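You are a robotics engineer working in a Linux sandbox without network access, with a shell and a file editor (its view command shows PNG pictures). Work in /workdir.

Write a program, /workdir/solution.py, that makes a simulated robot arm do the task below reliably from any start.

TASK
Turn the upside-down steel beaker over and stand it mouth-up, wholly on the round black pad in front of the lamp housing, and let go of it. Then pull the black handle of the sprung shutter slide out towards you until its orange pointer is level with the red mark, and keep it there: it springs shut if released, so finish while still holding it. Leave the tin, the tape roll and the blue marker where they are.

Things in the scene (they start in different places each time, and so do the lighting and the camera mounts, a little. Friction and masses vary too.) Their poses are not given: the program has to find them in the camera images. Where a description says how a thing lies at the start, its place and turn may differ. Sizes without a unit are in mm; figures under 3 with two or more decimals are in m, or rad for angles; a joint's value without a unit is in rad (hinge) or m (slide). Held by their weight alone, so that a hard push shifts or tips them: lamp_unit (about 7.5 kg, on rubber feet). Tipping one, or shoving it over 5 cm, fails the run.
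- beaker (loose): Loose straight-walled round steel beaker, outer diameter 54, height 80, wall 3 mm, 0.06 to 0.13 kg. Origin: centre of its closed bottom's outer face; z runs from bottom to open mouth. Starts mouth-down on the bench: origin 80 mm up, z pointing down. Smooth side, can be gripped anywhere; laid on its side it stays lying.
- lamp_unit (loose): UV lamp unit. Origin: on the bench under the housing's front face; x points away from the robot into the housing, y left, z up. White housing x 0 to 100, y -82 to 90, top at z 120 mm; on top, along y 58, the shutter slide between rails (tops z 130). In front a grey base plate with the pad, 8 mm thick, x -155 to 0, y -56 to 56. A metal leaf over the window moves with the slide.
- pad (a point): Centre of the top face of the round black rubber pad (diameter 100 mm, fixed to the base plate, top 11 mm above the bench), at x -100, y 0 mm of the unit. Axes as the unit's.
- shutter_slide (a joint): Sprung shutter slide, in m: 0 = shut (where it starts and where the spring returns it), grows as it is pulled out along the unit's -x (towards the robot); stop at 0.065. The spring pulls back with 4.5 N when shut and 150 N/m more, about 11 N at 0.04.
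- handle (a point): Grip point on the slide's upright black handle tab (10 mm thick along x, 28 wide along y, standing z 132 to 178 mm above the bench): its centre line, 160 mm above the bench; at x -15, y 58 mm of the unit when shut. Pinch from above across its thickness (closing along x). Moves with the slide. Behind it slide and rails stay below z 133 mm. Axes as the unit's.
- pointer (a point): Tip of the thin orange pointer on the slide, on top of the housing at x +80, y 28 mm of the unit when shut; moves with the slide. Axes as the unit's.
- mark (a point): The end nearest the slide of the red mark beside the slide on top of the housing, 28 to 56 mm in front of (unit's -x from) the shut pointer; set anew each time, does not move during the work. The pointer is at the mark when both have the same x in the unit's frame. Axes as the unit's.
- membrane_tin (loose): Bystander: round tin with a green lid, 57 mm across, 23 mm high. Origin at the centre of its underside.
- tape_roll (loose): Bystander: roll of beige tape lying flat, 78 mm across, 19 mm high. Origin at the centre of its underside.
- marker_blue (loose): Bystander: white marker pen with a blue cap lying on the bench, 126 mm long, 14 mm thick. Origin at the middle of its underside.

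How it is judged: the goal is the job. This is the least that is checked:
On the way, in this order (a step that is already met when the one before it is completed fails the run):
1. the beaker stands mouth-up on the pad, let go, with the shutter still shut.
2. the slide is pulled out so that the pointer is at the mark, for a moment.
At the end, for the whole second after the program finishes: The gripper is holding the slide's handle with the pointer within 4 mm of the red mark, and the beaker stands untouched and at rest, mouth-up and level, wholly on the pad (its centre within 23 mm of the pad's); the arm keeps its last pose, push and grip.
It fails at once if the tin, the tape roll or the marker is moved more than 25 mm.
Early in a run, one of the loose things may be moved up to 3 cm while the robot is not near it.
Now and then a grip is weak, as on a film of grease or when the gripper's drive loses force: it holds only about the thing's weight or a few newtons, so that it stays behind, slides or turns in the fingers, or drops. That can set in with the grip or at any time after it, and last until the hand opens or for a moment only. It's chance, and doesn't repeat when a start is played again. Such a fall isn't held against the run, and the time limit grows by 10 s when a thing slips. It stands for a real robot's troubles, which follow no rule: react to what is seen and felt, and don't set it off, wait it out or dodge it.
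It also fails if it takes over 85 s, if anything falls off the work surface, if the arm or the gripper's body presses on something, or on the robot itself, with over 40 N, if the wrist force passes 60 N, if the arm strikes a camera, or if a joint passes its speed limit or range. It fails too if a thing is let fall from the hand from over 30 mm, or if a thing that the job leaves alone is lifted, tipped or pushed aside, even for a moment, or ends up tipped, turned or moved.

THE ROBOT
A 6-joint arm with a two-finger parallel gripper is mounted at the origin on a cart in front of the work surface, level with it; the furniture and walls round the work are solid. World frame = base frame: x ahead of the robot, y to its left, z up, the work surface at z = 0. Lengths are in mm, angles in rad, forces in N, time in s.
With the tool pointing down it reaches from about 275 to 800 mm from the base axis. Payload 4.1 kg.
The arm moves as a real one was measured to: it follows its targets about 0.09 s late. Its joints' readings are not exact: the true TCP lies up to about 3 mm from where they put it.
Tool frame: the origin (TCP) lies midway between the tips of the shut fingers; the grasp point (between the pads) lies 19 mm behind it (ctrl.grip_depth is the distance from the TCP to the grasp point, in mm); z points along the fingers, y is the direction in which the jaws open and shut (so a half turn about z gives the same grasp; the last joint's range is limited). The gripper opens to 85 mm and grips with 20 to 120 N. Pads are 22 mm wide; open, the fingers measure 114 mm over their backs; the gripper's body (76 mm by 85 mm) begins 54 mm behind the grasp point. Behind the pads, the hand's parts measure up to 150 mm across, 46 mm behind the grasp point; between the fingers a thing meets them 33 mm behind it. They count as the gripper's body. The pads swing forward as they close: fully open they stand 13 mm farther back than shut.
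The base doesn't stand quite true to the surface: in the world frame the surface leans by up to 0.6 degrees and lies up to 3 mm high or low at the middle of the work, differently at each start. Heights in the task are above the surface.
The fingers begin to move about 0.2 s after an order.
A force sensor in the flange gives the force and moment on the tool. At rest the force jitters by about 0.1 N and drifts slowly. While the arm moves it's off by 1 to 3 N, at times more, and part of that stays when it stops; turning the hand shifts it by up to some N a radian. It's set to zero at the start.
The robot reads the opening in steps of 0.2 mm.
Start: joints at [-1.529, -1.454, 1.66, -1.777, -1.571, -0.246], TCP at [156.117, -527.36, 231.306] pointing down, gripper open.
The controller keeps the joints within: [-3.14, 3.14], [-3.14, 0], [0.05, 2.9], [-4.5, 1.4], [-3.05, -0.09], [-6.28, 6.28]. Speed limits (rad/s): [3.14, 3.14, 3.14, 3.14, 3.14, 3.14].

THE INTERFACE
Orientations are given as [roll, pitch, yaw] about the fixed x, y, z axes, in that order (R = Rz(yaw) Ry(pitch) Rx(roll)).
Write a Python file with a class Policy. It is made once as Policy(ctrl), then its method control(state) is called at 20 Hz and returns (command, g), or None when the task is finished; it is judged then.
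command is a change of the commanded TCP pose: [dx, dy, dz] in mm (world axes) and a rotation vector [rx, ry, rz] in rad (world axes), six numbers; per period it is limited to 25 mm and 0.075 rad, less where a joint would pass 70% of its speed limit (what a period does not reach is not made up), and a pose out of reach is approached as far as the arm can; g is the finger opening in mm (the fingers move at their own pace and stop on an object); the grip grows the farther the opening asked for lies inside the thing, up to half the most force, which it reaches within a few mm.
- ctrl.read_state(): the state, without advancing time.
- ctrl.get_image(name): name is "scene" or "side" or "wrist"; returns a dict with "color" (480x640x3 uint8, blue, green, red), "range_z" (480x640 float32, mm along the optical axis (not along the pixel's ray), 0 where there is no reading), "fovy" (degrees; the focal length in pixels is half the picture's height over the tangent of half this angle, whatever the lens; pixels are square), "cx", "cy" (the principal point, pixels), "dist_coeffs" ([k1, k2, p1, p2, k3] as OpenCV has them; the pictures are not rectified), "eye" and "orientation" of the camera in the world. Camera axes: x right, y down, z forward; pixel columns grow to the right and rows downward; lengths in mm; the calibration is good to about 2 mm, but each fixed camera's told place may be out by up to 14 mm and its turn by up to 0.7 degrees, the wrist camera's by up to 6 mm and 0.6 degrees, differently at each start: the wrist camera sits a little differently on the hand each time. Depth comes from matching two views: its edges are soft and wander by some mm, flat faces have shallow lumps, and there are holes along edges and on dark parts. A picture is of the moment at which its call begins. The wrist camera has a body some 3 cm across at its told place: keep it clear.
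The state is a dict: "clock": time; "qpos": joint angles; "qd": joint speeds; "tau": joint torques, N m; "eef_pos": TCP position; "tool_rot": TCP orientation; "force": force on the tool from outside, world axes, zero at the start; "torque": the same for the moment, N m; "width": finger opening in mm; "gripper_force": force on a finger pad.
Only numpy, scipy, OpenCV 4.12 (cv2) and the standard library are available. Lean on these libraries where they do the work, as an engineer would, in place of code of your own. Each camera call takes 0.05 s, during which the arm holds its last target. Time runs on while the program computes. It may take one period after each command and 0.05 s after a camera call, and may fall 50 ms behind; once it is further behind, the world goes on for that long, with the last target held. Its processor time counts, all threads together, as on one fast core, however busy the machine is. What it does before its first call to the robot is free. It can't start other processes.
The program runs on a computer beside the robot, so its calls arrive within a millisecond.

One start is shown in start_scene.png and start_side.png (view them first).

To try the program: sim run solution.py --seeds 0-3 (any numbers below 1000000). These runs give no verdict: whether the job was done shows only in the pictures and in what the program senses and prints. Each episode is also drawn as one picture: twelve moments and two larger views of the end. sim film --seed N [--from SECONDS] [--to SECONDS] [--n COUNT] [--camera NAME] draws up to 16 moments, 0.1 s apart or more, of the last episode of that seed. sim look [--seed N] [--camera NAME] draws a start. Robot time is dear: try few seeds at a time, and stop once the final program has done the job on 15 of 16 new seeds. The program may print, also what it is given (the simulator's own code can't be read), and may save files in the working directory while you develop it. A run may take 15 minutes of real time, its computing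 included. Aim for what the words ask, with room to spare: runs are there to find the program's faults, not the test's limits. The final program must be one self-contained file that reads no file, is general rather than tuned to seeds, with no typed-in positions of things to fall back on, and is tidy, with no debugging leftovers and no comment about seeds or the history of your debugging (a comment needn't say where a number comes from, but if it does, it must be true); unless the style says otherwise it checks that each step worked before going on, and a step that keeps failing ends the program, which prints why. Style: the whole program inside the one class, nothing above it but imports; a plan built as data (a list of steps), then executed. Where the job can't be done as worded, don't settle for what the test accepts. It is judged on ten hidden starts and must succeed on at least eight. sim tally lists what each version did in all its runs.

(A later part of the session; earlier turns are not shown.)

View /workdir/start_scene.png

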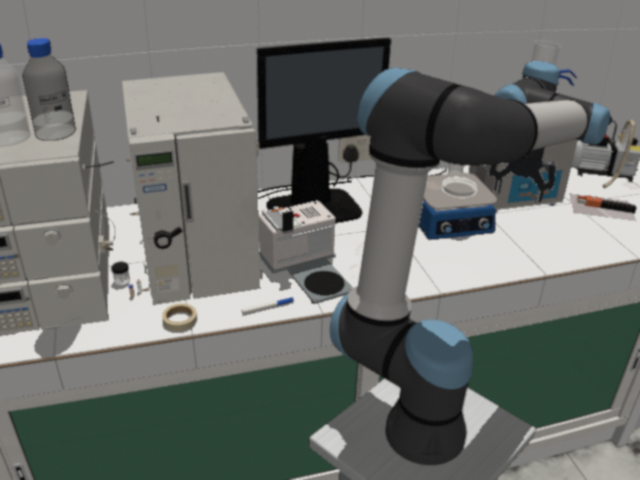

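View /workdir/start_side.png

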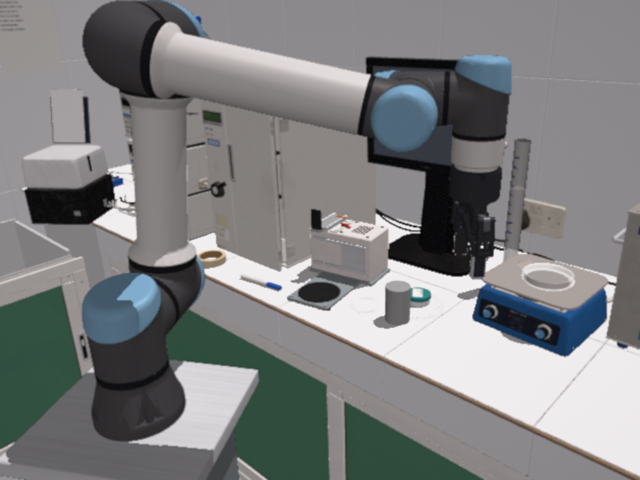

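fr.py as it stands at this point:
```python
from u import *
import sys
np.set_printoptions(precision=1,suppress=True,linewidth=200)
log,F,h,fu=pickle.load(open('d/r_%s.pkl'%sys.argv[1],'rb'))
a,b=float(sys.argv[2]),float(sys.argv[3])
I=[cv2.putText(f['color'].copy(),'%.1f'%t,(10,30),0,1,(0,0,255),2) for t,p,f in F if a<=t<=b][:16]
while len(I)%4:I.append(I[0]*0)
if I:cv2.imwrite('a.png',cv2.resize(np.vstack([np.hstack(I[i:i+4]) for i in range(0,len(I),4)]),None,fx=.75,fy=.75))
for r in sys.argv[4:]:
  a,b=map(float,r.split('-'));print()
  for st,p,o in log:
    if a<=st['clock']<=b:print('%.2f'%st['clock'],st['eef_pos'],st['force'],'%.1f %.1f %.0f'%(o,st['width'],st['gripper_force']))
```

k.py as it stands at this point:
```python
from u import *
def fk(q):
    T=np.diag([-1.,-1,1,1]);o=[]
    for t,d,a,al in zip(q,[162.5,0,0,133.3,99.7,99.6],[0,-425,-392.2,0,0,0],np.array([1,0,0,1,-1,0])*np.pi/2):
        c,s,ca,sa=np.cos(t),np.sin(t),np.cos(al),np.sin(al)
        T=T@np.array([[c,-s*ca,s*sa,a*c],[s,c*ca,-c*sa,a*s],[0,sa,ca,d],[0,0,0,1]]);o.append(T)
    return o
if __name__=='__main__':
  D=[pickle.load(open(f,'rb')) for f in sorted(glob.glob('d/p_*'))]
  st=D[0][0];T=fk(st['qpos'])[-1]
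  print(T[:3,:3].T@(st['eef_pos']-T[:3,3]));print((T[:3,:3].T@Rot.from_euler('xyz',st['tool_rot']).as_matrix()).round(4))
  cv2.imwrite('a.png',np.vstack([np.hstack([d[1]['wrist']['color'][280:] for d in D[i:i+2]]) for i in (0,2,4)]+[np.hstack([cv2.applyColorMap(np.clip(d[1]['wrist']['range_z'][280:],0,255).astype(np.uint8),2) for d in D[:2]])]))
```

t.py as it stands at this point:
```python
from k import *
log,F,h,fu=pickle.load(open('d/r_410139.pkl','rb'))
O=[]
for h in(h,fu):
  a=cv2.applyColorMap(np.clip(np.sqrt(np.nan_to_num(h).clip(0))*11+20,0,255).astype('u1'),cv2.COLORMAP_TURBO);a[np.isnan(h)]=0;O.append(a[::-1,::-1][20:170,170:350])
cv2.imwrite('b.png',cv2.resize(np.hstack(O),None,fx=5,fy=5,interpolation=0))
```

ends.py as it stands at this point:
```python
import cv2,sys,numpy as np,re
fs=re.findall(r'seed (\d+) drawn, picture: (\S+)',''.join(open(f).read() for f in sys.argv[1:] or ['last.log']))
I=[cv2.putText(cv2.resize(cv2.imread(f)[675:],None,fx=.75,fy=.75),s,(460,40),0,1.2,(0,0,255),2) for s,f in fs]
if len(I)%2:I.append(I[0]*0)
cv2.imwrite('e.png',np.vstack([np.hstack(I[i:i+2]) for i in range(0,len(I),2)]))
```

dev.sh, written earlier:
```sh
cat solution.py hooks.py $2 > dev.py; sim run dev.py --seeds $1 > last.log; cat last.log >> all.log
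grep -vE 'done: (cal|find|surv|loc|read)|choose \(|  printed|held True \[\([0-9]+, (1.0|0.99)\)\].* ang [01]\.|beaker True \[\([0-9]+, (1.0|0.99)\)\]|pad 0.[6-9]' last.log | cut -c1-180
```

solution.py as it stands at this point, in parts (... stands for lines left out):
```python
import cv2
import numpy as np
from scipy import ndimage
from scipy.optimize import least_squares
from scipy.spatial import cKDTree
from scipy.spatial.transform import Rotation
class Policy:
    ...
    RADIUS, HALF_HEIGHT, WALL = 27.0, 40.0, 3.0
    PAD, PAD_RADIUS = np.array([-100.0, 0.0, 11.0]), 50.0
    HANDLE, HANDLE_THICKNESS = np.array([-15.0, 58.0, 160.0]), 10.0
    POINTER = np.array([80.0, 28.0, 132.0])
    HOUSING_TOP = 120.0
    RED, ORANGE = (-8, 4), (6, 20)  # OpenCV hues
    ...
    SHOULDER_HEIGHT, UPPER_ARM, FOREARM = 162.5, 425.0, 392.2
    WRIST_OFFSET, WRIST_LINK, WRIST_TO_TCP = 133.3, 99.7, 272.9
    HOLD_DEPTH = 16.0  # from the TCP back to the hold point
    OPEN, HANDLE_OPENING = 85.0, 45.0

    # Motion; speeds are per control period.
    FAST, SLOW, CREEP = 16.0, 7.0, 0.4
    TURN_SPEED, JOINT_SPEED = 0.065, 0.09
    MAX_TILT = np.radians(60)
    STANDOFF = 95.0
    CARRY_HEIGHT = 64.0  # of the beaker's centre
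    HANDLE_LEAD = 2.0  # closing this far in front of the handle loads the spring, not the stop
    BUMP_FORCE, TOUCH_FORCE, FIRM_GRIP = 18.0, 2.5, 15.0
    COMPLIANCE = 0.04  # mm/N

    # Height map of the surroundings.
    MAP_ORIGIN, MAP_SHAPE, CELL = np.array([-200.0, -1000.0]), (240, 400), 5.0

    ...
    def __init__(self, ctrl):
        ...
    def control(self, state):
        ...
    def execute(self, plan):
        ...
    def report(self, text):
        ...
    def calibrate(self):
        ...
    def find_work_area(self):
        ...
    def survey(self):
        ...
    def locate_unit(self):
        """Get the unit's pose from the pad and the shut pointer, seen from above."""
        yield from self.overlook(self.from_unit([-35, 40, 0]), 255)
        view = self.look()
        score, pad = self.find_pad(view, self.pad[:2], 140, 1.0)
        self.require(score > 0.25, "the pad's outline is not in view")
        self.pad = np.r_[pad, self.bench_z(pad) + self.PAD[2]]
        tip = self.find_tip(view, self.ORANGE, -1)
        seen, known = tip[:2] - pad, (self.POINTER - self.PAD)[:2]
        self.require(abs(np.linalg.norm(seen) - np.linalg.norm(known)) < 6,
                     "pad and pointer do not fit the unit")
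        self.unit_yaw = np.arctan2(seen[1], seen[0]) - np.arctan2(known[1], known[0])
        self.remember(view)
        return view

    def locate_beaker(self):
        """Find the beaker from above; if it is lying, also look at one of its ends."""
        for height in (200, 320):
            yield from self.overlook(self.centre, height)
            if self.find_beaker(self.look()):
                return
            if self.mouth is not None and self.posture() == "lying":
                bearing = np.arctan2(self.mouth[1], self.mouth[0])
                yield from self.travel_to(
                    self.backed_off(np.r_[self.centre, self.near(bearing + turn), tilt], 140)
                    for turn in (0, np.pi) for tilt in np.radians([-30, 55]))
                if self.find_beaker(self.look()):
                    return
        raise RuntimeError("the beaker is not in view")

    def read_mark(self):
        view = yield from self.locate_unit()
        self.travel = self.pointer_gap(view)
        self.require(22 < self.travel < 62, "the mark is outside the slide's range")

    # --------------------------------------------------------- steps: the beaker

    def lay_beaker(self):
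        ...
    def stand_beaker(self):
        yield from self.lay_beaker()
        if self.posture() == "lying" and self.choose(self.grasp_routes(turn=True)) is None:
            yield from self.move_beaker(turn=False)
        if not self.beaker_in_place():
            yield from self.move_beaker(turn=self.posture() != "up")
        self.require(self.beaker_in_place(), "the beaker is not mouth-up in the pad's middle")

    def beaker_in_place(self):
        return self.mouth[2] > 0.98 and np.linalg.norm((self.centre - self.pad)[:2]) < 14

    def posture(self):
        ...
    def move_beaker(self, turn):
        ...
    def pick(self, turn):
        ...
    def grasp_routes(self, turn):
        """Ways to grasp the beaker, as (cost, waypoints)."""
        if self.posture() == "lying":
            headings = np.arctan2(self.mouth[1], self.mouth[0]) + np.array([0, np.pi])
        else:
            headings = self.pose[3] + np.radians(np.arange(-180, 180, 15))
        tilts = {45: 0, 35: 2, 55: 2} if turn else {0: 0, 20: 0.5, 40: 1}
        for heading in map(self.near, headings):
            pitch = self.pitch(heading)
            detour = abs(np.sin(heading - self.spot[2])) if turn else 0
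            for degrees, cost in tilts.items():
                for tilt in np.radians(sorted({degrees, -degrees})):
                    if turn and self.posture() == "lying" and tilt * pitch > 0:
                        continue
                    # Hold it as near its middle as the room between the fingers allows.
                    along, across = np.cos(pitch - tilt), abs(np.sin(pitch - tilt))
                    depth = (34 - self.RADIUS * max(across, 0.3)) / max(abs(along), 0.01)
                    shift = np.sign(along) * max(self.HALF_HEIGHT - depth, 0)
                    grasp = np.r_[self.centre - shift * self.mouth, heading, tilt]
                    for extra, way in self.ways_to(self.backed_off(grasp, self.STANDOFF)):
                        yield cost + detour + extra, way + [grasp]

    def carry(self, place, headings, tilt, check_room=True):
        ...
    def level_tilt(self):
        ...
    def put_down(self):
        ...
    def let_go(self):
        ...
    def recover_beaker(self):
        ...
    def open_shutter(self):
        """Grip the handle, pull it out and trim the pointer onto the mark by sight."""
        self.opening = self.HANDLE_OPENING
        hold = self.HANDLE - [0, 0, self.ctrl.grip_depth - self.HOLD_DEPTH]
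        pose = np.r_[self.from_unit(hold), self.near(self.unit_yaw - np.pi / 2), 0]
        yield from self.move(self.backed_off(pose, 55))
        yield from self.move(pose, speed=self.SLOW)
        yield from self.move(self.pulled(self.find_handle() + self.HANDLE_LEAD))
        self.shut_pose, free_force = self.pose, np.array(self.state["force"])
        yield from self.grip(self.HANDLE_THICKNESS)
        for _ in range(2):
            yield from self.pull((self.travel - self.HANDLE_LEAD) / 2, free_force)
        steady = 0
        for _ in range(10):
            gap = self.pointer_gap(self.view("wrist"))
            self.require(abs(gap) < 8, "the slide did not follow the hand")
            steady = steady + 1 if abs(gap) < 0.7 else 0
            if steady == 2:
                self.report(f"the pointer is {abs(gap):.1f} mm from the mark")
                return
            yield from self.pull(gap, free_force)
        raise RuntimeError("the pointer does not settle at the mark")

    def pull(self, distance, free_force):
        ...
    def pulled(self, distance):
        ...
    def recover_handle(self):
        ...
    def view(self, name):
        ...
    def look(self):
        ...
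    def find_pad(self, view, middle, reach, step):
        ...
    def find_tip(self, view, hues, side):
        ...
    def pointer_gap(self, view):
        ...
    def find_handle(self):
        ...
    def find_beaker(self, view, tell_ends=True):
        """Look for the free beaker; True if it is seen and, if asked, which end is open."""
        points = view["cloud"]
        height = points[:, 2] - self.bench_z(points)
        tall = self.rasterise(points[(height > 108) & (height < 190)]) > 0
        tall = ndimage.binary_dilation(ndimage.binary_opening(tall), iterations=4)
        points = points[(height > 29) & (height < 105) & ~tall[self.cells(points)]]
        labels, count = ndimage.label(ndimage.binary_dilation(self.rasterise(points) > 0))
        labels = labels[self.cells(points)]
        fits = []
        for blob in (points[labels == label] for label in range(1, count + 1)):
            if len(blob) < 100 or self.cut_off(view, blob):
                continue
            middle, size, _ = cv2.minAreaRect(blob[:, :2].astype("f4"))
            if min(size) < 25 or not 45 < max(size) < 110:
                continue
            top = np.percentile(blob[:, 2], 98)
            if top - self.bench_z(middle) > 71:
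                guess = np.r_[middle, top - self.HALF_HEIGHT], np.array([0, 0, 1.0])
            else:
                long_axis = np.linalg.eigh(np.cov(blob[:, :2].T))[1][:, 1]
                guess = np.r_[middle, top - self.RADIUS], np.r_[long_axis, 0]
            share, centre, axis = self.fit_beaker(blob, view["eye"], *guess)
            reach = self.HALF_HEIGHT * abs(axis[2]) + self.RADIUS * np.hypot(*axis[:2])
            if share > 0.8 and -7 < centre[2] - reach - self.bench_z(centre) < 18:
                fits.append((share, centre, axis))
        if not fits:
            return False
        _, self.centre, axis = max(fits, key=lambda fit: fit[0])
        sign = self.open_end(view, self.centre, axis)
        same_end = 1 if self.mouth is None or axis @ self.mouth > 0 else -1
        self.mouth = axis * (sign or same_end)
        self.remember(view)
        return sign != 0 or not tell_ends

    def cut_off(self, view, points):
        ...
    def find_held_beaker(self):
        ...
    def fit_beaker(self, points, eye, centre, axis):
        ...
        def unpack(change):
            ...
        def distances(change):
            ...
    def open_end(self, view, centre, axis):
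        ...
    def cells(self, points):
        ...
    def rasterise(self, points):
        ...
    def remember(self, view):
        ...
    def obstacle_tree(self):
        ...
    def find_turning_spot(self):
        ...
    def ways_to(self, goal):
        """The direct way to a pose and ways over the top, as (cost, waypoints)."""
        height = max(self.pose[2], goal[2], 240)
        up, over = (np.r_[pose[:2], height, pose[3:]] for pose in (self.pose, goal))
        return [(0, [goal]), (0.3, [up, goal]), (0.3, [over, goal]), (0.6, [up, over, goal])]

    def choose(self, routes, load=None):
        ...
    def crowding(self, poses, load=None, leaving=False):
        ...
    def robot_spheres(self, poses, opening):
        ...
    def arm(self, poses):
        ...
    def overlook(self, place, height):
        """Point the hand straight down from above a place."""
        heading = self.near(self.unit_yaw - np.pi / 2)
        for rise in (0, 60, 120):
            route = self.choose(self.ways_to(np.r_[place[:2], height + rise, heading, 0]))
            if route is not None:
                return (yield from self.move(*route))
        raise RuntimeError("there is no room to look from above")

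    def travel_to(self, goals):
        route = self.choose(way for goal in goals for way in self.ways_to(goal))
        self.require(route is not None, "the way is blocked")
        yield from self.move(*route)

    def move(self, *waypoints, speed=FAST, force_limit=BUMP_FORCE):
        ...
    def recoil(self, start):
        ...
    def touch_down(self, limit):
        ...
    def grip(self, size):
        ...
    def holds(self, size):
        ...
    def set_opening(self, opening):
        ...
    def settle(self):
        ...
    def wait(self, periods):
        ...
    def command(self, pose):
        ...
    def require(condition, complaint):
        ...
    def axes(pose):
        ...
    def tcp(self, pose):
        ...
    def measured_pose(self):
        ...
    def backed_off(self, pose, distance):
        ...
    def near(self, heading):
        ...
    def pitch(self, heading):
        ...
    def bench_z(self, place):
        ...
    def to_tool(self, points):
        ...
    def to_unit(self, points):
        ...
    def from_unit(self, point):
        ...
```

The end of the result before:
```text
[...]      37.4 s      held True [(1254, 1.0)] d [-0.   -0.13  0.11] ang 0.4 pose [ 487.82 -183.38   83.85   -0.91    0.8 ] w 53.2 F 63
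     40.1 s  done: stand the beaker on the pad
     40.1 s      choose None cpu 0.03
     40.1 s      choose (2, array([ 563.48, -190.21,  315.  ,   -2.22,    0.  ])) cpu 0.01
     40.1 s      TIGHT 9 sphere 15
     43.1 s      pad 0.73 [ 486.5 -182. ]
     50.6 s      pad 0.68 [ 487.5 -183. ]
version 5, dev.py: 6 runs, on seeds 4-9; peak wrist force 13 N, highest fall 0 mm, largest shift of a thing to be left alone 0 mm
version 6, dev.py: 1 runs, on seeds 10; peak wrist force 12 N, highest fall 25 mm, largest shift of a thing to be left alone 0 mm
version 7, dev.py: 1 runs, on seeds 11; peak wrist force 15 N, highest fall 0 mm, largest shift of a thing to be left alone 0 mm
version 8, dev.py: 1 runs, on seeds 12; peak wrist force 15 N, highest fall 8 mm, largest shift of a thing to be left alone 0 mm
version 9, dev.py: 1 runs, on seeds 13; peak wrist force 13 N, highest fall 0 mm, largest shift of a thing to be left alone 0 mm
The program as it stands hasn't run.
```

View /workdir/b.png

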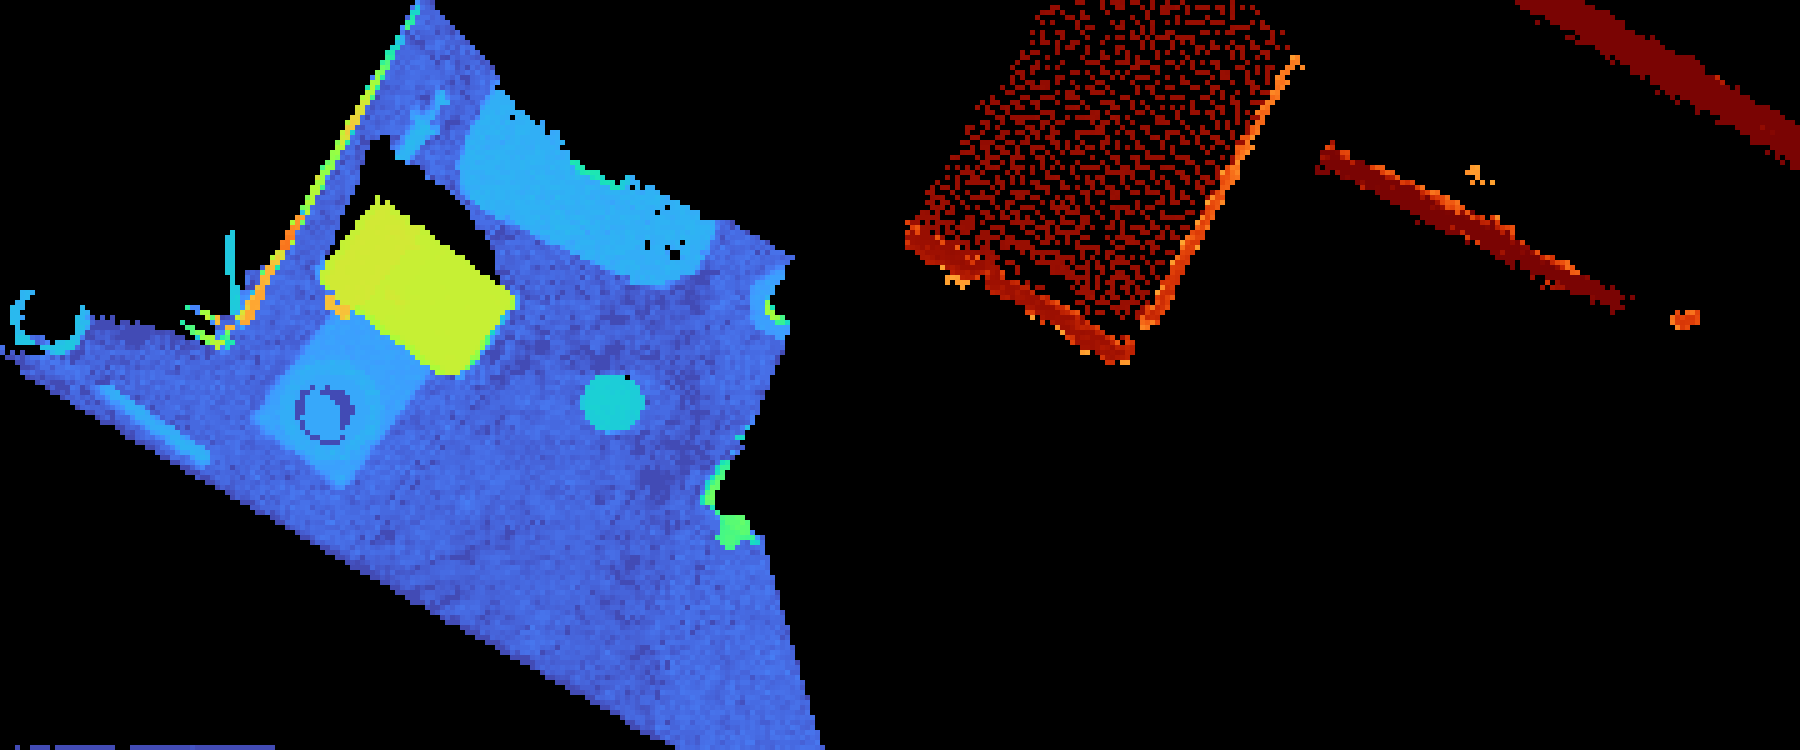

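```bash
cd /workdir; python3 - <<'E'
s=open('solution.py').read()
def rep(a,b):
    global s
    assert s.count(a)==1,a
    s=s.replace(a,b)
def between(a,b,t):
    global s
    i=s.index(a);j=s.index(b,i);s=s[:i]+t+s[j:]
rep("[-35, 40, 0]","[-35, 15, 0]")
between("    def locate_beaker(","    def read_mark(",'''    def locate_beaker(self):
        """Find the beaker from above or, failing that, at a slant that shows one of its ends."""
        for height in (200, 320):
            yield from self.overlook(self.centre, height)
            if self.find_beaker(self.look()):
                return
            lying = self.posture() == "lying"
            bearing = np.arctan2(self.mouth[1], self.mouth[0]) if lying else self.pose[3]
            goals = [self.backed_off(np.r_[self.centre, self.near(bearing + turn), tilt], 150)
                     for turn in (0, np.pi) for tilt in np.radians([-20, 50])]
            route = self.choose(way for goal in goals for way in self.ways_to(goal))
            if route is not None:
                yield from self.move(*route)
                if self.find_beaker(self.look()):
                    return
        raise RuntimeError("the beaker is not in view")

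''')
between("    def travel_to(","    def move(","")
rep("len(blob) < 100","len(blob) < 70")
rep('''            detour = abs(np.sin(heading - self.spot[2])) if turn else 0
''','''            detour = abs(np.sin(heading - self.spot[2])) if turn else 0
            skew = abs(self.mouth[:2] @ [np.sin(heading), -np.cos(heading)])
''')
rep("cost + detour + extra,","cost + detour + 15 * skew + extra,")
rep('''        return [(0, [goal]), (0.3, [up, goal]), (0.3, [over, goal]), (0.6, [up, over, goal])]
''','''        turned = np.r_[up[:3], goal[3:]]
        ways = [[goal], [up, goal], [over, goal], [turned, goal], [up, over, goal]]
        return [(0.3 * len(way), way) for way in ways]
''')
rep('''        hold = self.HANDLE - [0, 0, self.ctrl.grip_depth - self.HOLD_DEPTH]
        pose = np.r_[self.from_unit(hold), self.near(self.unit_yaw - np.pi / 2), 0]
''','''        heading = self.near(self.unit_yaw - np.pi / 2)
        pose = np.r_[self.from_unit(self.HANDLE), heading, self.HANDLE_TILT]
''')
rep('''    HANDLE_LEAD =''','''    HANDLE_TILT = np.radians(-8)  # keeps the wrist over the unit, clear of its neighbours
    HANDLE_LEAD =''')
rep('''in the pad's middle")
''','''in the pad's middle")
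        self.report(f"the beaker is {self.off_centre():.1f} mm from the pad's centre")
''')
rep('''np.linalg.norm((self.centre - self.pad)[:2]) < 14
''','''self.off_centre() < 14

    def off_centre(self):
        return np.linalg.norm((self.centre - self.pad)[:2])
''')
open('solution.py','w').write(s)
E
sh dev.sh 13; python3 fr.py 410139 17 60; sed -n '/^seed 13: ran/,/drawn/p' last.log | grep 'pad 0'
```

View /workdir/a.png

```text
seed 13: ran (43.28 s, 0.38 s of it while the program computed)
  peaks (forces smoothed over 0.04 s; joint_speed as a share of its limit): {'wrist_N': 12.98, 'joint_speed': 0.52}
      5.9 s      spot [ 400.   -320.      1.45] cpu 0.06
     15.7 s      touch after 6.4
     17.1 s  done: lay the beaker on its side
     19.8 s      spot [ 400.   -320.      1.45] cpu 0.03
     30.8 s      touch after 4.9
     32.2 s  the beaker is 0.3 mm from the pad's centre
     32.2 s  done: stand the beaker on the pad
     35.5 s      gap 53.78 yaw -0.646 F [1.71 1.8  0.29] w 85.0 0
     37.3 s      handle -2.18
     41.0 s      gap 3.01 yaw -0.646 F [12.73 -5.6  -1.14] w 9.2 59
     41.5 s      gap 0.13 yaw -0.646 F [12.65 -6.26 -0.47] w 9.2 59
     41.9 s      gap 0.06 yaw -0.646 F [12.46 -6.48  0.22] w 9.2 59
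     41.9 s  the pointer is 0.1 mm from the mark
     41.9 s  done: hold the pointer at the mark
    d/r_410139.pkl
seed 13 drawn, picture: /workdir/pics/film_26_13.png
1 run
      0.1 s      pad 0.91 [ 472.5 -170. ]
      0.1 s      pad 0.91 [ 457.5 -167.5]
      4.5 s      pad 0.90 [ 487.5 -183. ]
     19.8 s      pad 0.90 [ 487.5 -183. ]
     35.5 s      pad 0.67 [ 487.5 -183. ]
```

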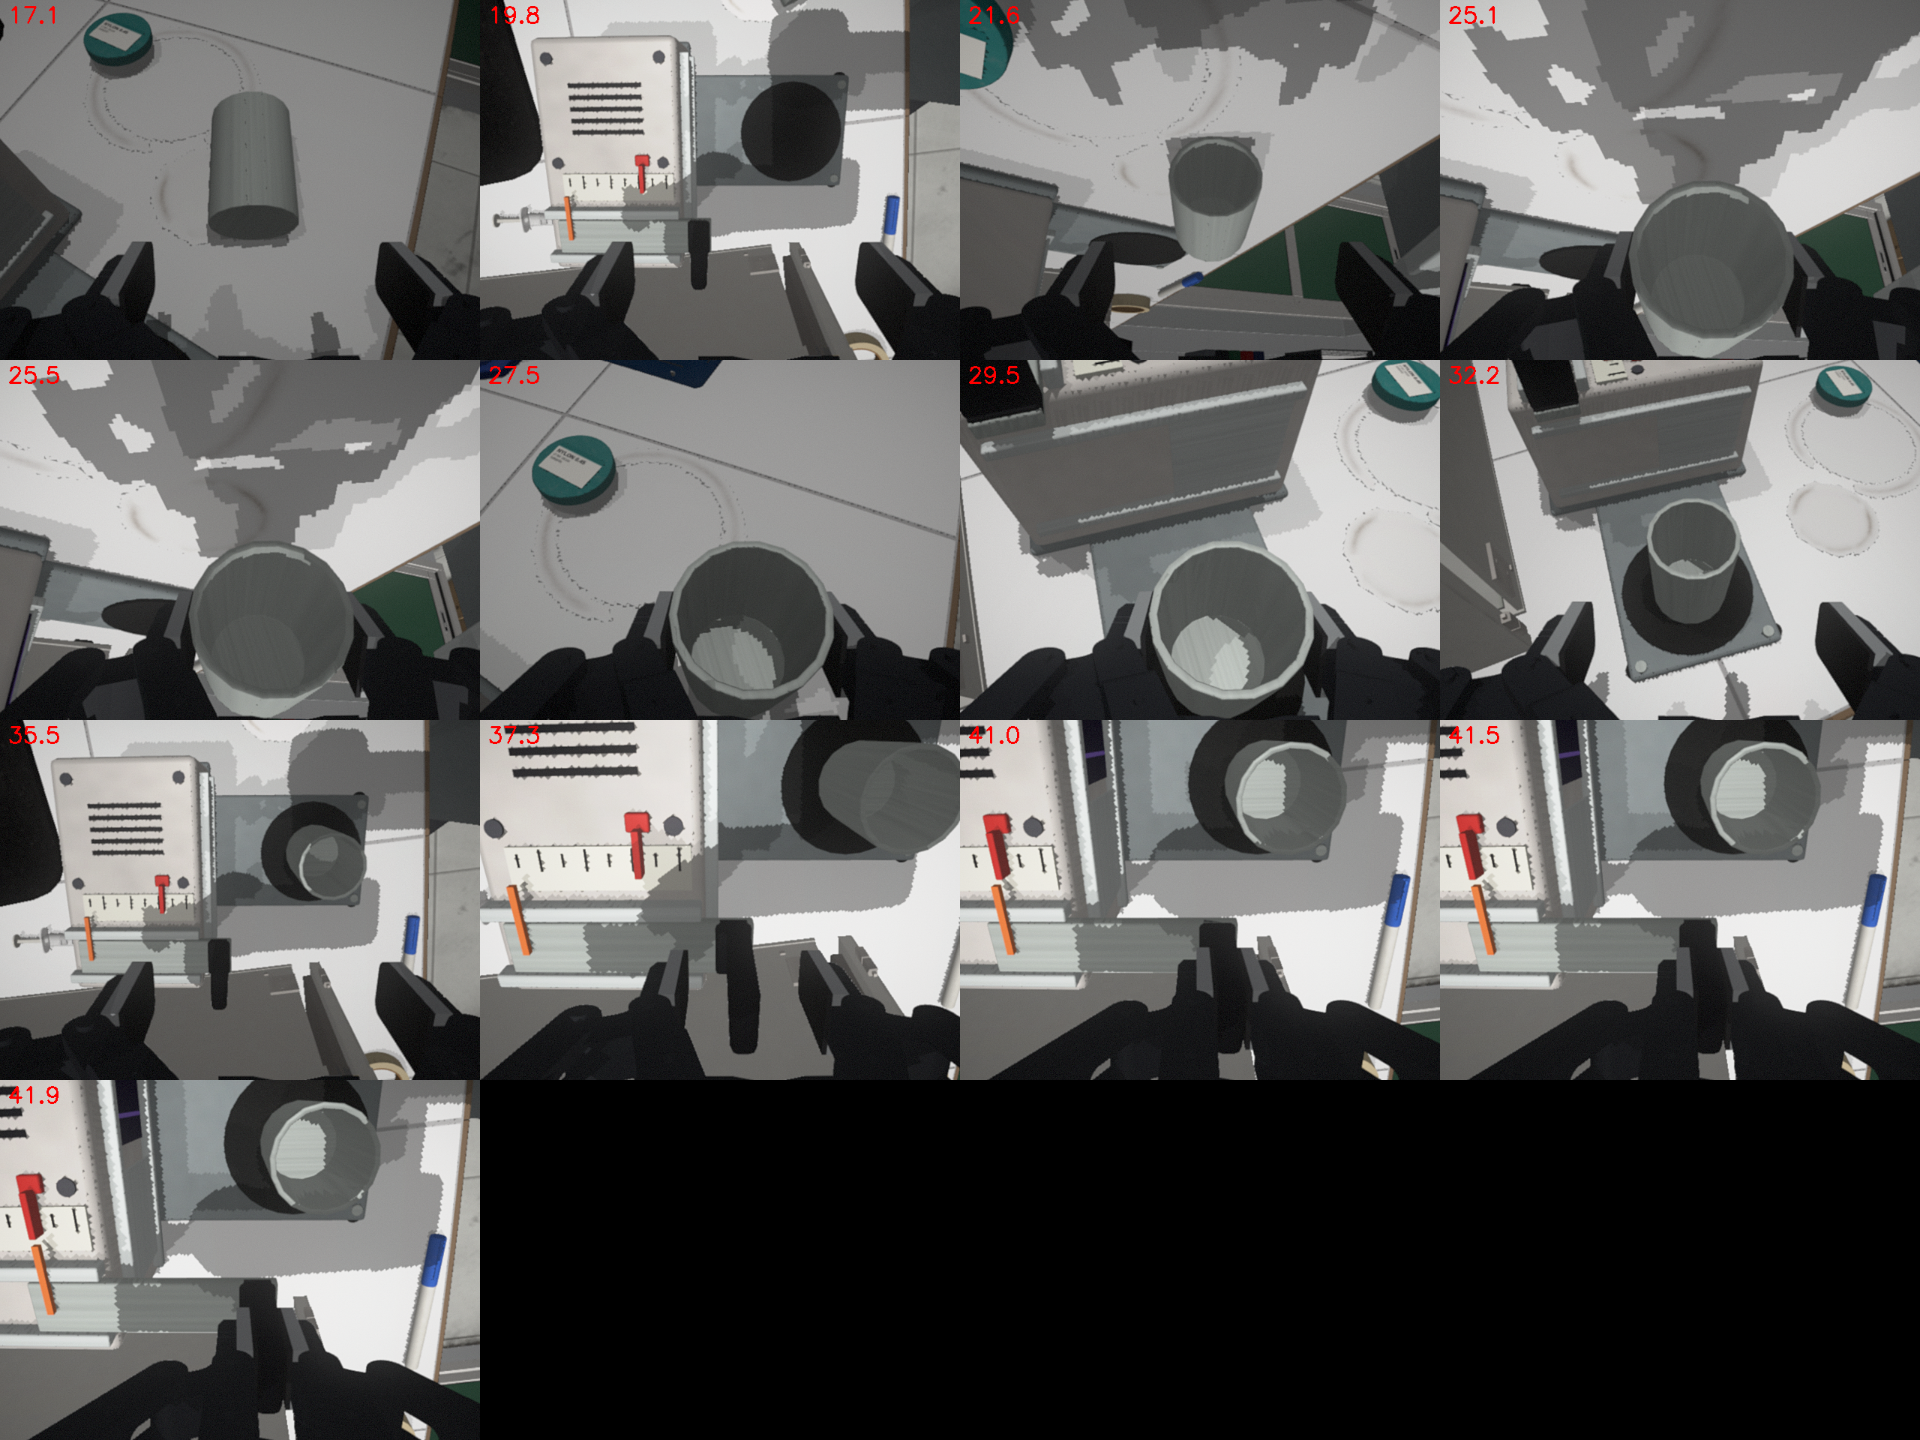

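```bash
cd /workdir; cat > t.py <<'E'
from k import *
exec(open('solution.py').read())
for f in sorted(glob.glob('d/r_*')):
    log,F,h,fu=pickle.load(open(f,'rb'))
    U=[i for i,x in enumerate(F) if x[1][2]>250][-1]
    if len(F)-U<5: continue
    class C:
        def get_image(s,n): return F[s.i][2]
    c=C();p=Policy(c);p.state=log[-1][0];p.overlook=lambda *a:iter(())
    c.i=U;p.pose=F[U][1];p.unit_yaw=p.pose[3]+np.pi/2;p.pad=p.pose[:3]-70*np.array([np.cos(p.unit_yaw),np.sin(p.unit_yaw),0]);p.pad[2]=11
    list(p.read_mark());v=p.view('wrist')
    g=cv2.cvtColor(v['color'],6);q=v['eye']+v['rays']*(p.pad[2]-v['eye'][2])/v['rays'][...,2:];m=(abs(q-p.pad)[...,:2]<40).all(-1)
    o=[]
    for c.i in(U,U+1,-1):
        p.pose=F[c.i][1];v=p.view('wrist');o.append([p.to_unit(p.find_tip(v,*a))[0] for a in((p.ORANGE,-1),(p.RED,1))])
    print(f,'dark %.2f'%(g[m]<.45*np.percentile(g,95)).mean(),'pointer/mark x: above, at handle, end',np.round(o,1).tolist())
E
python3 t.py
```

```text
d/r_389719.pkl dark 0.74 pointer/mark x: above, at handle, end [[79.7, 46.8], [79.7, 46.5], [45.8, 45.8]]
d/r_399984.pkl dark 0.87 pointer/mark x: above, at handle, end [[79.4, 26.7], [79.5, 26.7], [25.5, 25.4]]
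d/r_405292.pkl dark 0.73 pointer/mark x: above, at handle, end [[79.6, 30.8], [79.8, 30.8], [29.9, 29.8]]
d/r_407504.pkl dark 0.74 pointer/mark x: above, at handle, end [[78.4, 25.0], [78.2, 24.6], [23.2, 23.1]]
d/r_410139.pkl dark 0.88 pointer/mark x: above, at handle, end [[81.2, 27.4], [81.8, 27.8], [26.6, 26.6]]
d/r_418298.pkl dark 0.77 pointer/mark x: above, at handle, end [[80.0, 34.7], [80.6, 35.1], [34.1, 34.0]]
d/r_423107.pkl dark 0.79 pointer/mark x: above, at handle, end [[80.6, 34.1], [80.3, 33.7], [32.8, 32.8]]
d/r_423154.pkl dark 0.80 pointer/mark x: above, at handle, end [[80.0, 48.3], [80.5, 48.7], [47.8, 47.8]]
d/r_433997.pkl dark 0.73 pointer/mark x: above, at handle, end [[80.5, 25.1], [81.4, 26.2], [25.0, 24.9]]
d/r_436594.pkl dark 0.92 pointer/mark x: above, at handle, end [[81.0, 29.8], [81.4, 30.1], [29.3, 29.2]]
```

```bash
cd /workdir; awk 'length>100' solution.py; for n in $(grep -oE '\b[A-Z][A-Z_]{3,}\b|def [a-z_]+' solution.py | sed 's/def //' | sort -u); do [ $(grep -cw $n solution.py) -lt 2 ] && echo once: $n; done; sim run solution.py --seeds 100-107 > f1.log; grep -vE 'done: (cal|find|surv|loc|read|lay|stand)|printed|drawn' f1.log | sed 's/(forces.*limit)//'; python3 ends.py f1.log
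```

View /workdir/e.png

```text
once: BORDER_REPLICATE
once: CC_STAT_AREA
once: INTER_LINEAR
once: MORPH_GRADIENT
once: __init__
seed 100: ran (43.08 s, 0.28 s of it while the program computed)
  peaks : {'wrist_N': 12.47, 'joint_speed': 0.5}
     32.9 s  the beaker is 0.7 mm from the pad's centre
     41.7 s  the pointer is 0.1 mm from the mark
     41.7 s  done: hold the pointer at the mark
seed 101: ran (49.73 s, 0.28 s of it while the program computed)
  peaks : {'wrist_N': 15.96, 'joint_speed': 0.5}
     23.6 s  could not stand the beaker on the pad: no firm grip (55 mm, 6 N)
     39.4 s  the beaker is 0.8 mm from the pad's centre
     48.4 s  the pointer is 0.1 mm from the mark
     48.4 s  done: hold the pointer at the mark
seed 102: ran (41.68 s, 0.28 s of it while the program computed)
  peaks : {'wrist_N': 13.71, 'joint_speed': 0.48}
     31.4 s  the beaker is 0.9 mm from the pad's centre
     40.3 s  the pointer is 0.1 mm from the mark
     40.3 s  done: hold the pointer at the mark
seed 103: ran (43.29 s, 0.39 s of it while the program computed)
  peaks : {'wrist_N': 11.31, 'joint_speed': 0.51}
     32.7 s  the beaker is 0.8 mm from the pad's centre
     41.9 s  the pointer is 0.1 mm from the mark
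     41.9 s  done: hold the pointer at the mark
seed 104: ran (43.98 s, 0.33 s of it while the program computed)
  peaks : {'wrist_N': 12.66, 'joint_speed': 0.51}
     33.8 s  the beaker is 0.5 mm from the pad's centre
     42.6 s  the pointer is 0.0 mm from the mark
     42.6 s  done: hold the pointer at the mark
seed 105: ran (49.28 s, 0.28 s of it while the program computed)
  peaks : {'wrist_N': 12.2, 'joint_speed': 0.47}
      9.8 s  could not lay the beaker on its side: no firm grip (55 mm, 14 N)
     38.9 s  the beaker is 0.6 mm from the pad's centre
     47.9 s  the pointer is 0.1 mm from the mark
     47.9 s  done: hold the pointer at the mark
seed 106: ran (41.48 s, 0.23 s of it while the program computed)
  peaks : {'wrist_N': 12.77, 'joint_speed': 0.5}
     31.6 s  the beaker is 0.2 mm from the pad's centre
     40.1 s  the pointer is 0.1 mm from the mark
     40.1 s  done: hold the pointer at the mark
seed 107: ran (42.53 s, 0.28 s of it while the program computed)
  peaks : {'wrist_N': 10.49, 'joint_speed': 0.5}
     32.7 s  the beaker is 1.5 mm from the pad's centre
     41.2 s  the pointer is 0.0 mm from the mark
     41.2 s  done: hold the pointer at the mark
8 run
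```

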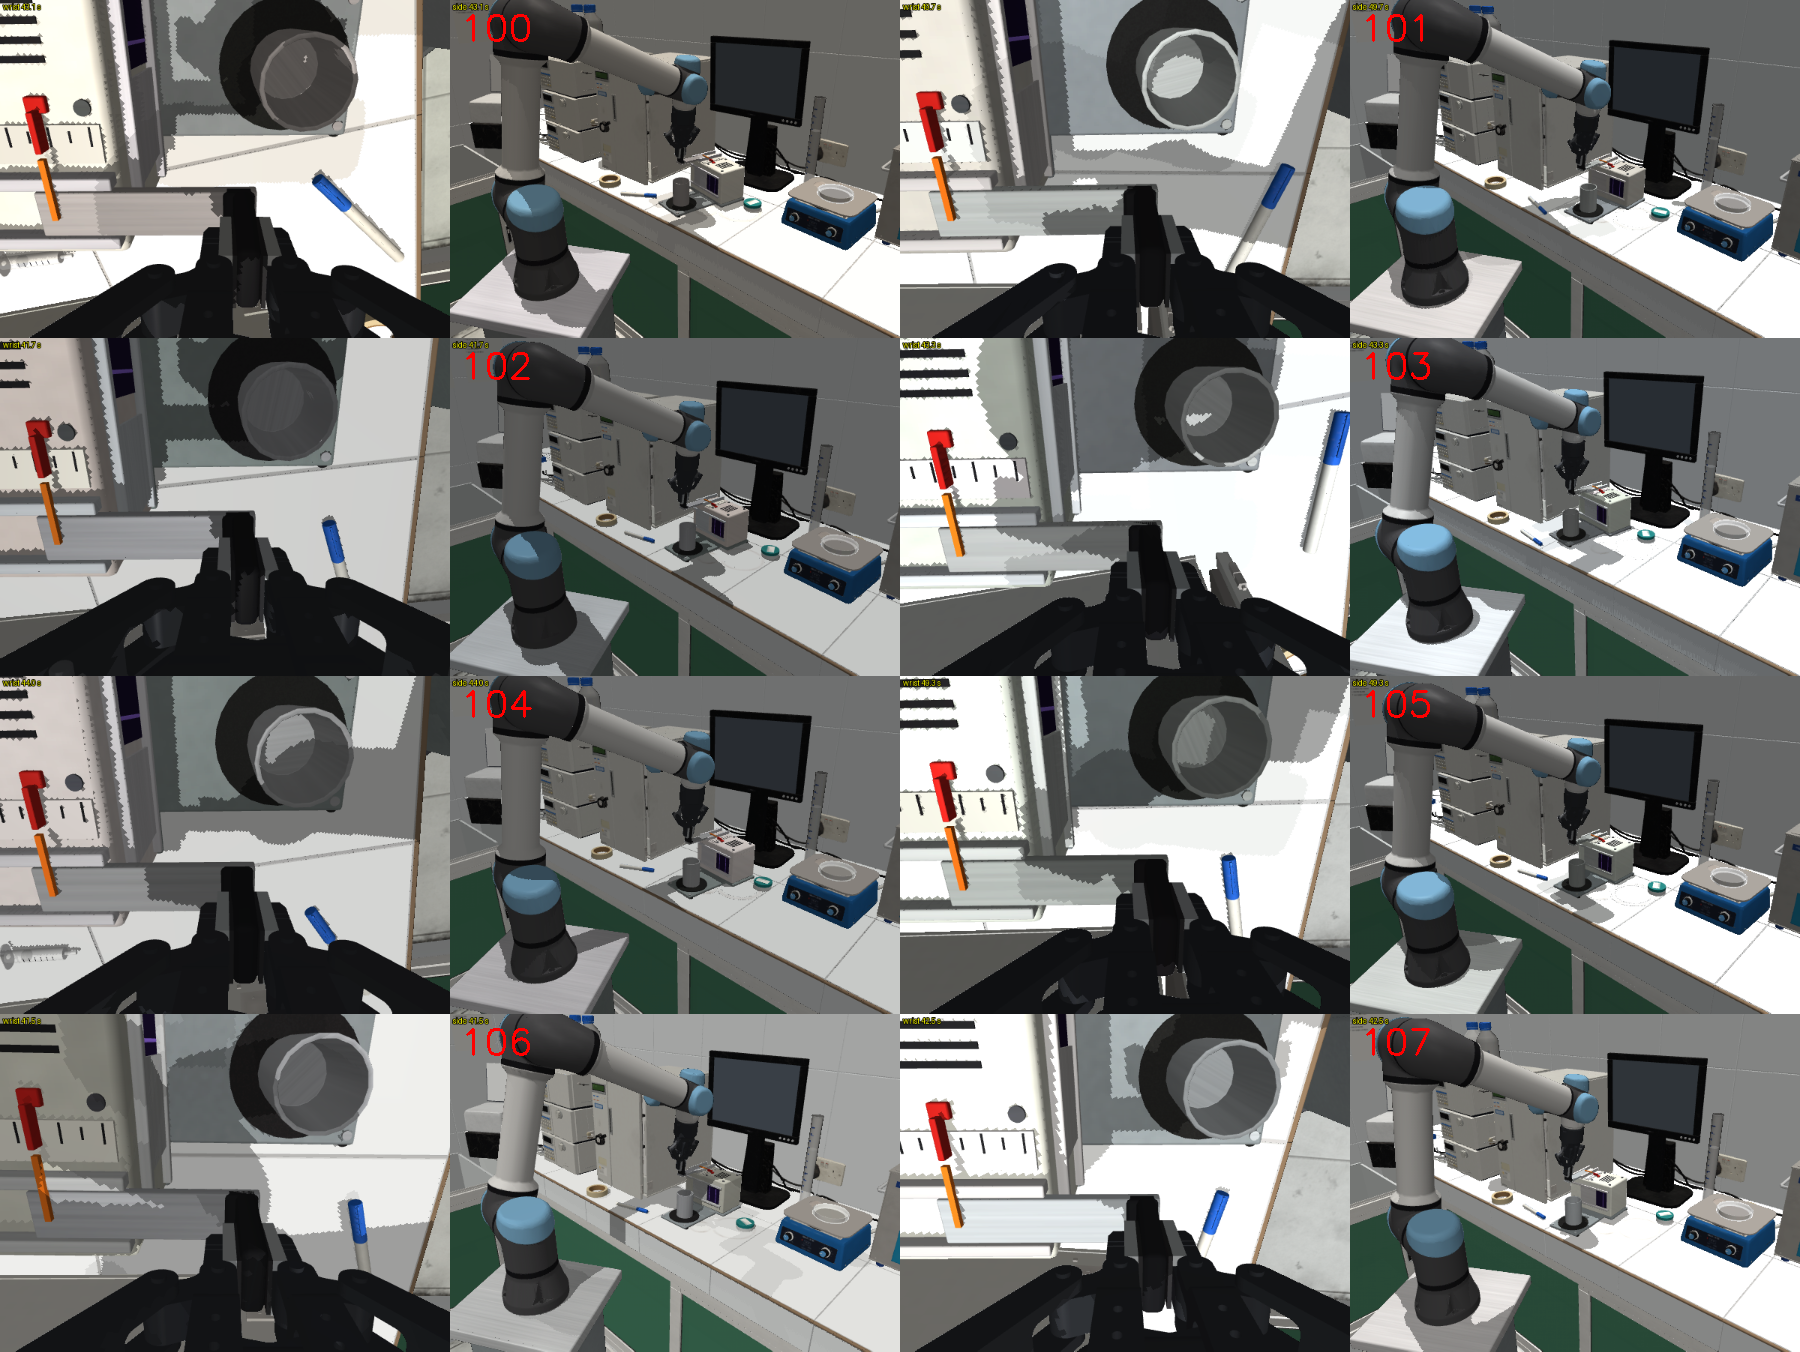

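```bash
cd /workdir; sim run solution.py --seeds 108-115 > f2.log; grep -vE 'done: (cal|find|surv|loc|read|lay|stand)|printed|drawn' f2.log | sed 's/(forces.*limit)//'; python3 ends.py f2.log; sim tally | tail -3
```

View /workdir/e.png

```text
seed 108: ran (44.0 s, 0.35 s of it while the program computed)
  peaks : {'wrist_N': 12.27, 'joint_speed': 0.5}
     34.1 s  the beaker is 0.9 mm from the pad's centre
     42.6 s  the pointer is 0.0 mm from the mark
     42.6 s  done: hold the pointer at the mark
seed 109: ran (43.01 s, 0.31 s of it while the program computed)
  peaks : {'wrist_N': 13.04, 'joint_speed': 0.51}
     32.4 s  the beaker is 0.4 mm from the pad's centre
     41.7 s  the pointer is 0.1 mm from the mark
     41.7 s  done: hold the pointer at the mark
seed 110: ran (47.83 s, 0.33 s of it while the program computed)
  peaks : {'wrist_N': 10.51, 'joint_speed': 0.45}
     10.3 s  could not lay the beaker on its side: no firm grip (53 mm, 9 N)
     39.4 s  the beaker is 1.1 mm from the pad's centre
     46.5 s  the pointer is 0.1 mm from the mark
     46.5 s  done: hold the pointer at the mark
seed 111: ran (42.17 s, 0.22 s of it while the program computed)
  peaks : {'wrist_N': 10.77, 'joint_speed': 0.47}
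     32.1 s  the beaker is 0.7 mm from the pad's centre
     40.8 s  the pointer is 0.0 mm from the mark
     40.8 s  done: hold the pointer at the mark
seed 112: ran (40.65 s, 0.3 s of it while the program computed)
  peaks : {'wrist_N': 11.83, 'joint_speed': 0.56}
     31.1 s  the beaker is 1.1 mm from the pad's centre
     39.3 s  the pointer is 0.1 mm from the mark
     39.3 s  done: hold the pointer at the mark
seed 113: ran (40.63 s, 0.23 s of it while the program computed)
  peaks : {'wrist_N': 10.25, 'joint_speed': 0.54}
     32.1 s  the beaker is 1.0 mm from the pad's centre
     39.3 s  the pointer is 0.0 mm from the mark
     39.3 s  done: hold the pointer at the mark
seed 114: ran (42.62 s, 0.27 s of it while the program computed)
  peaks : {'wrist_N': 10.73, 'joint_speed': 0.5}
     32.4 s  the beaker is 0.8 mm from the pad's centre
     41.3 s  the pointer is 0.0 mm from the mark
     41.3 s  done: hold the pointer at the mark
seed 115: ran (49.07 s, 0.22 s of it while the program computed)
  peaks : {'wrist_N': 10.44, 'joint_speed': 0.48}
     23.8 s  could not stand the beaker on the pad: no firm grip (55 mm, 13 N)
     39.8 s  the beaker is 0.5 mm from the pad's centre
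     47.7 s  the pointer is 0.0 mm from the mark
     47.7 s  done: hold the pointer at the mark
8 run
version 9, dev.py: 1 runs, on seeds 13; peak wrist force 13 N, highest fall 0 mm, largest shift of a thing to be left alone 0 mm
version 10, dev.py: 1 runs, on seeds 13; peak wrist force 13 N, highest fall 0 mm, largest shift of a thing to be left alone 0 mm
version 11, solution.py as it stands: 16 runs, on seeds 100-115; peak wrist force 16 N, highest fall 0 mm, largest shift of a thing to be left alone 0 mm
```

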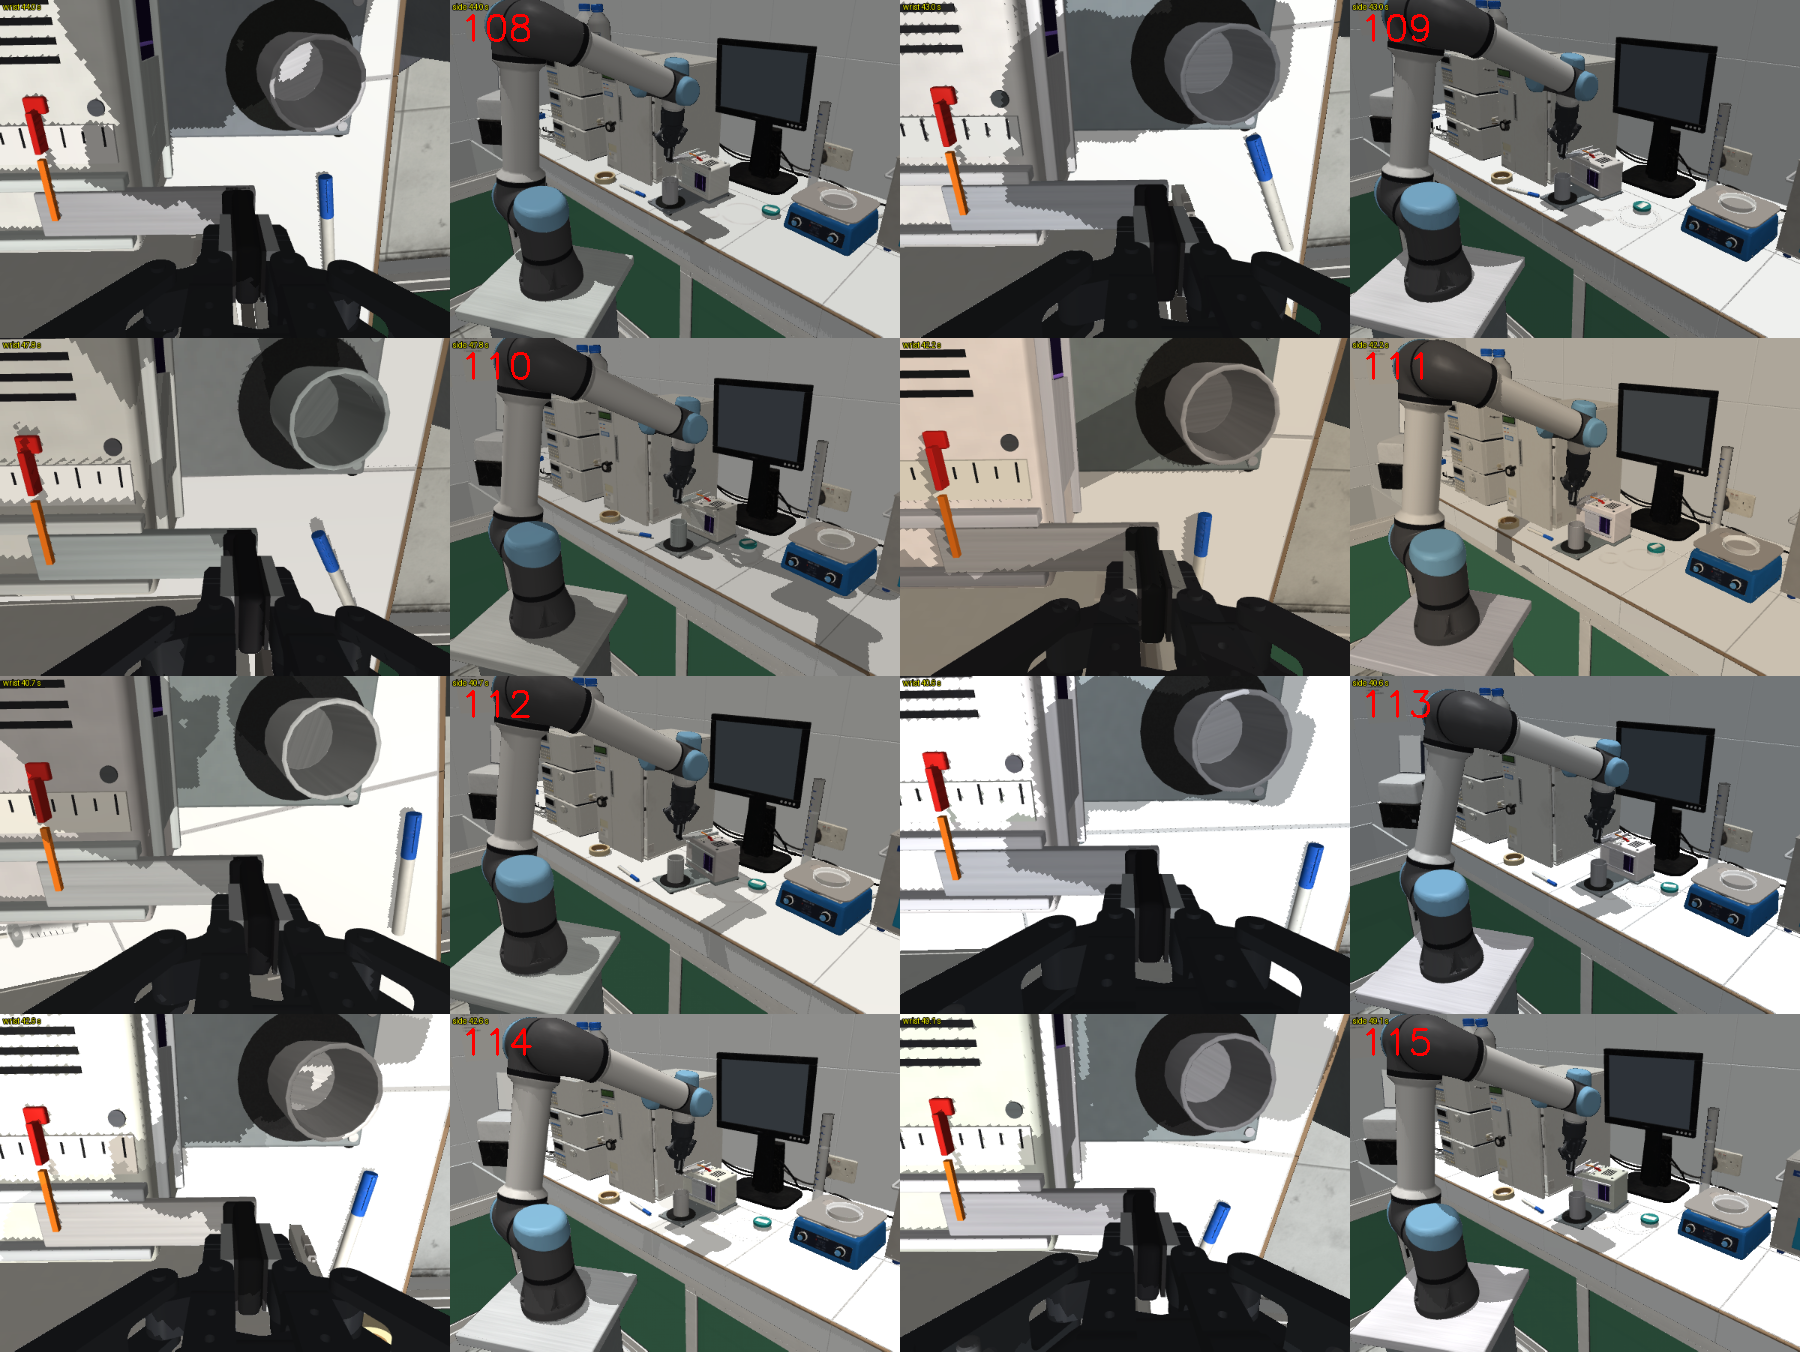

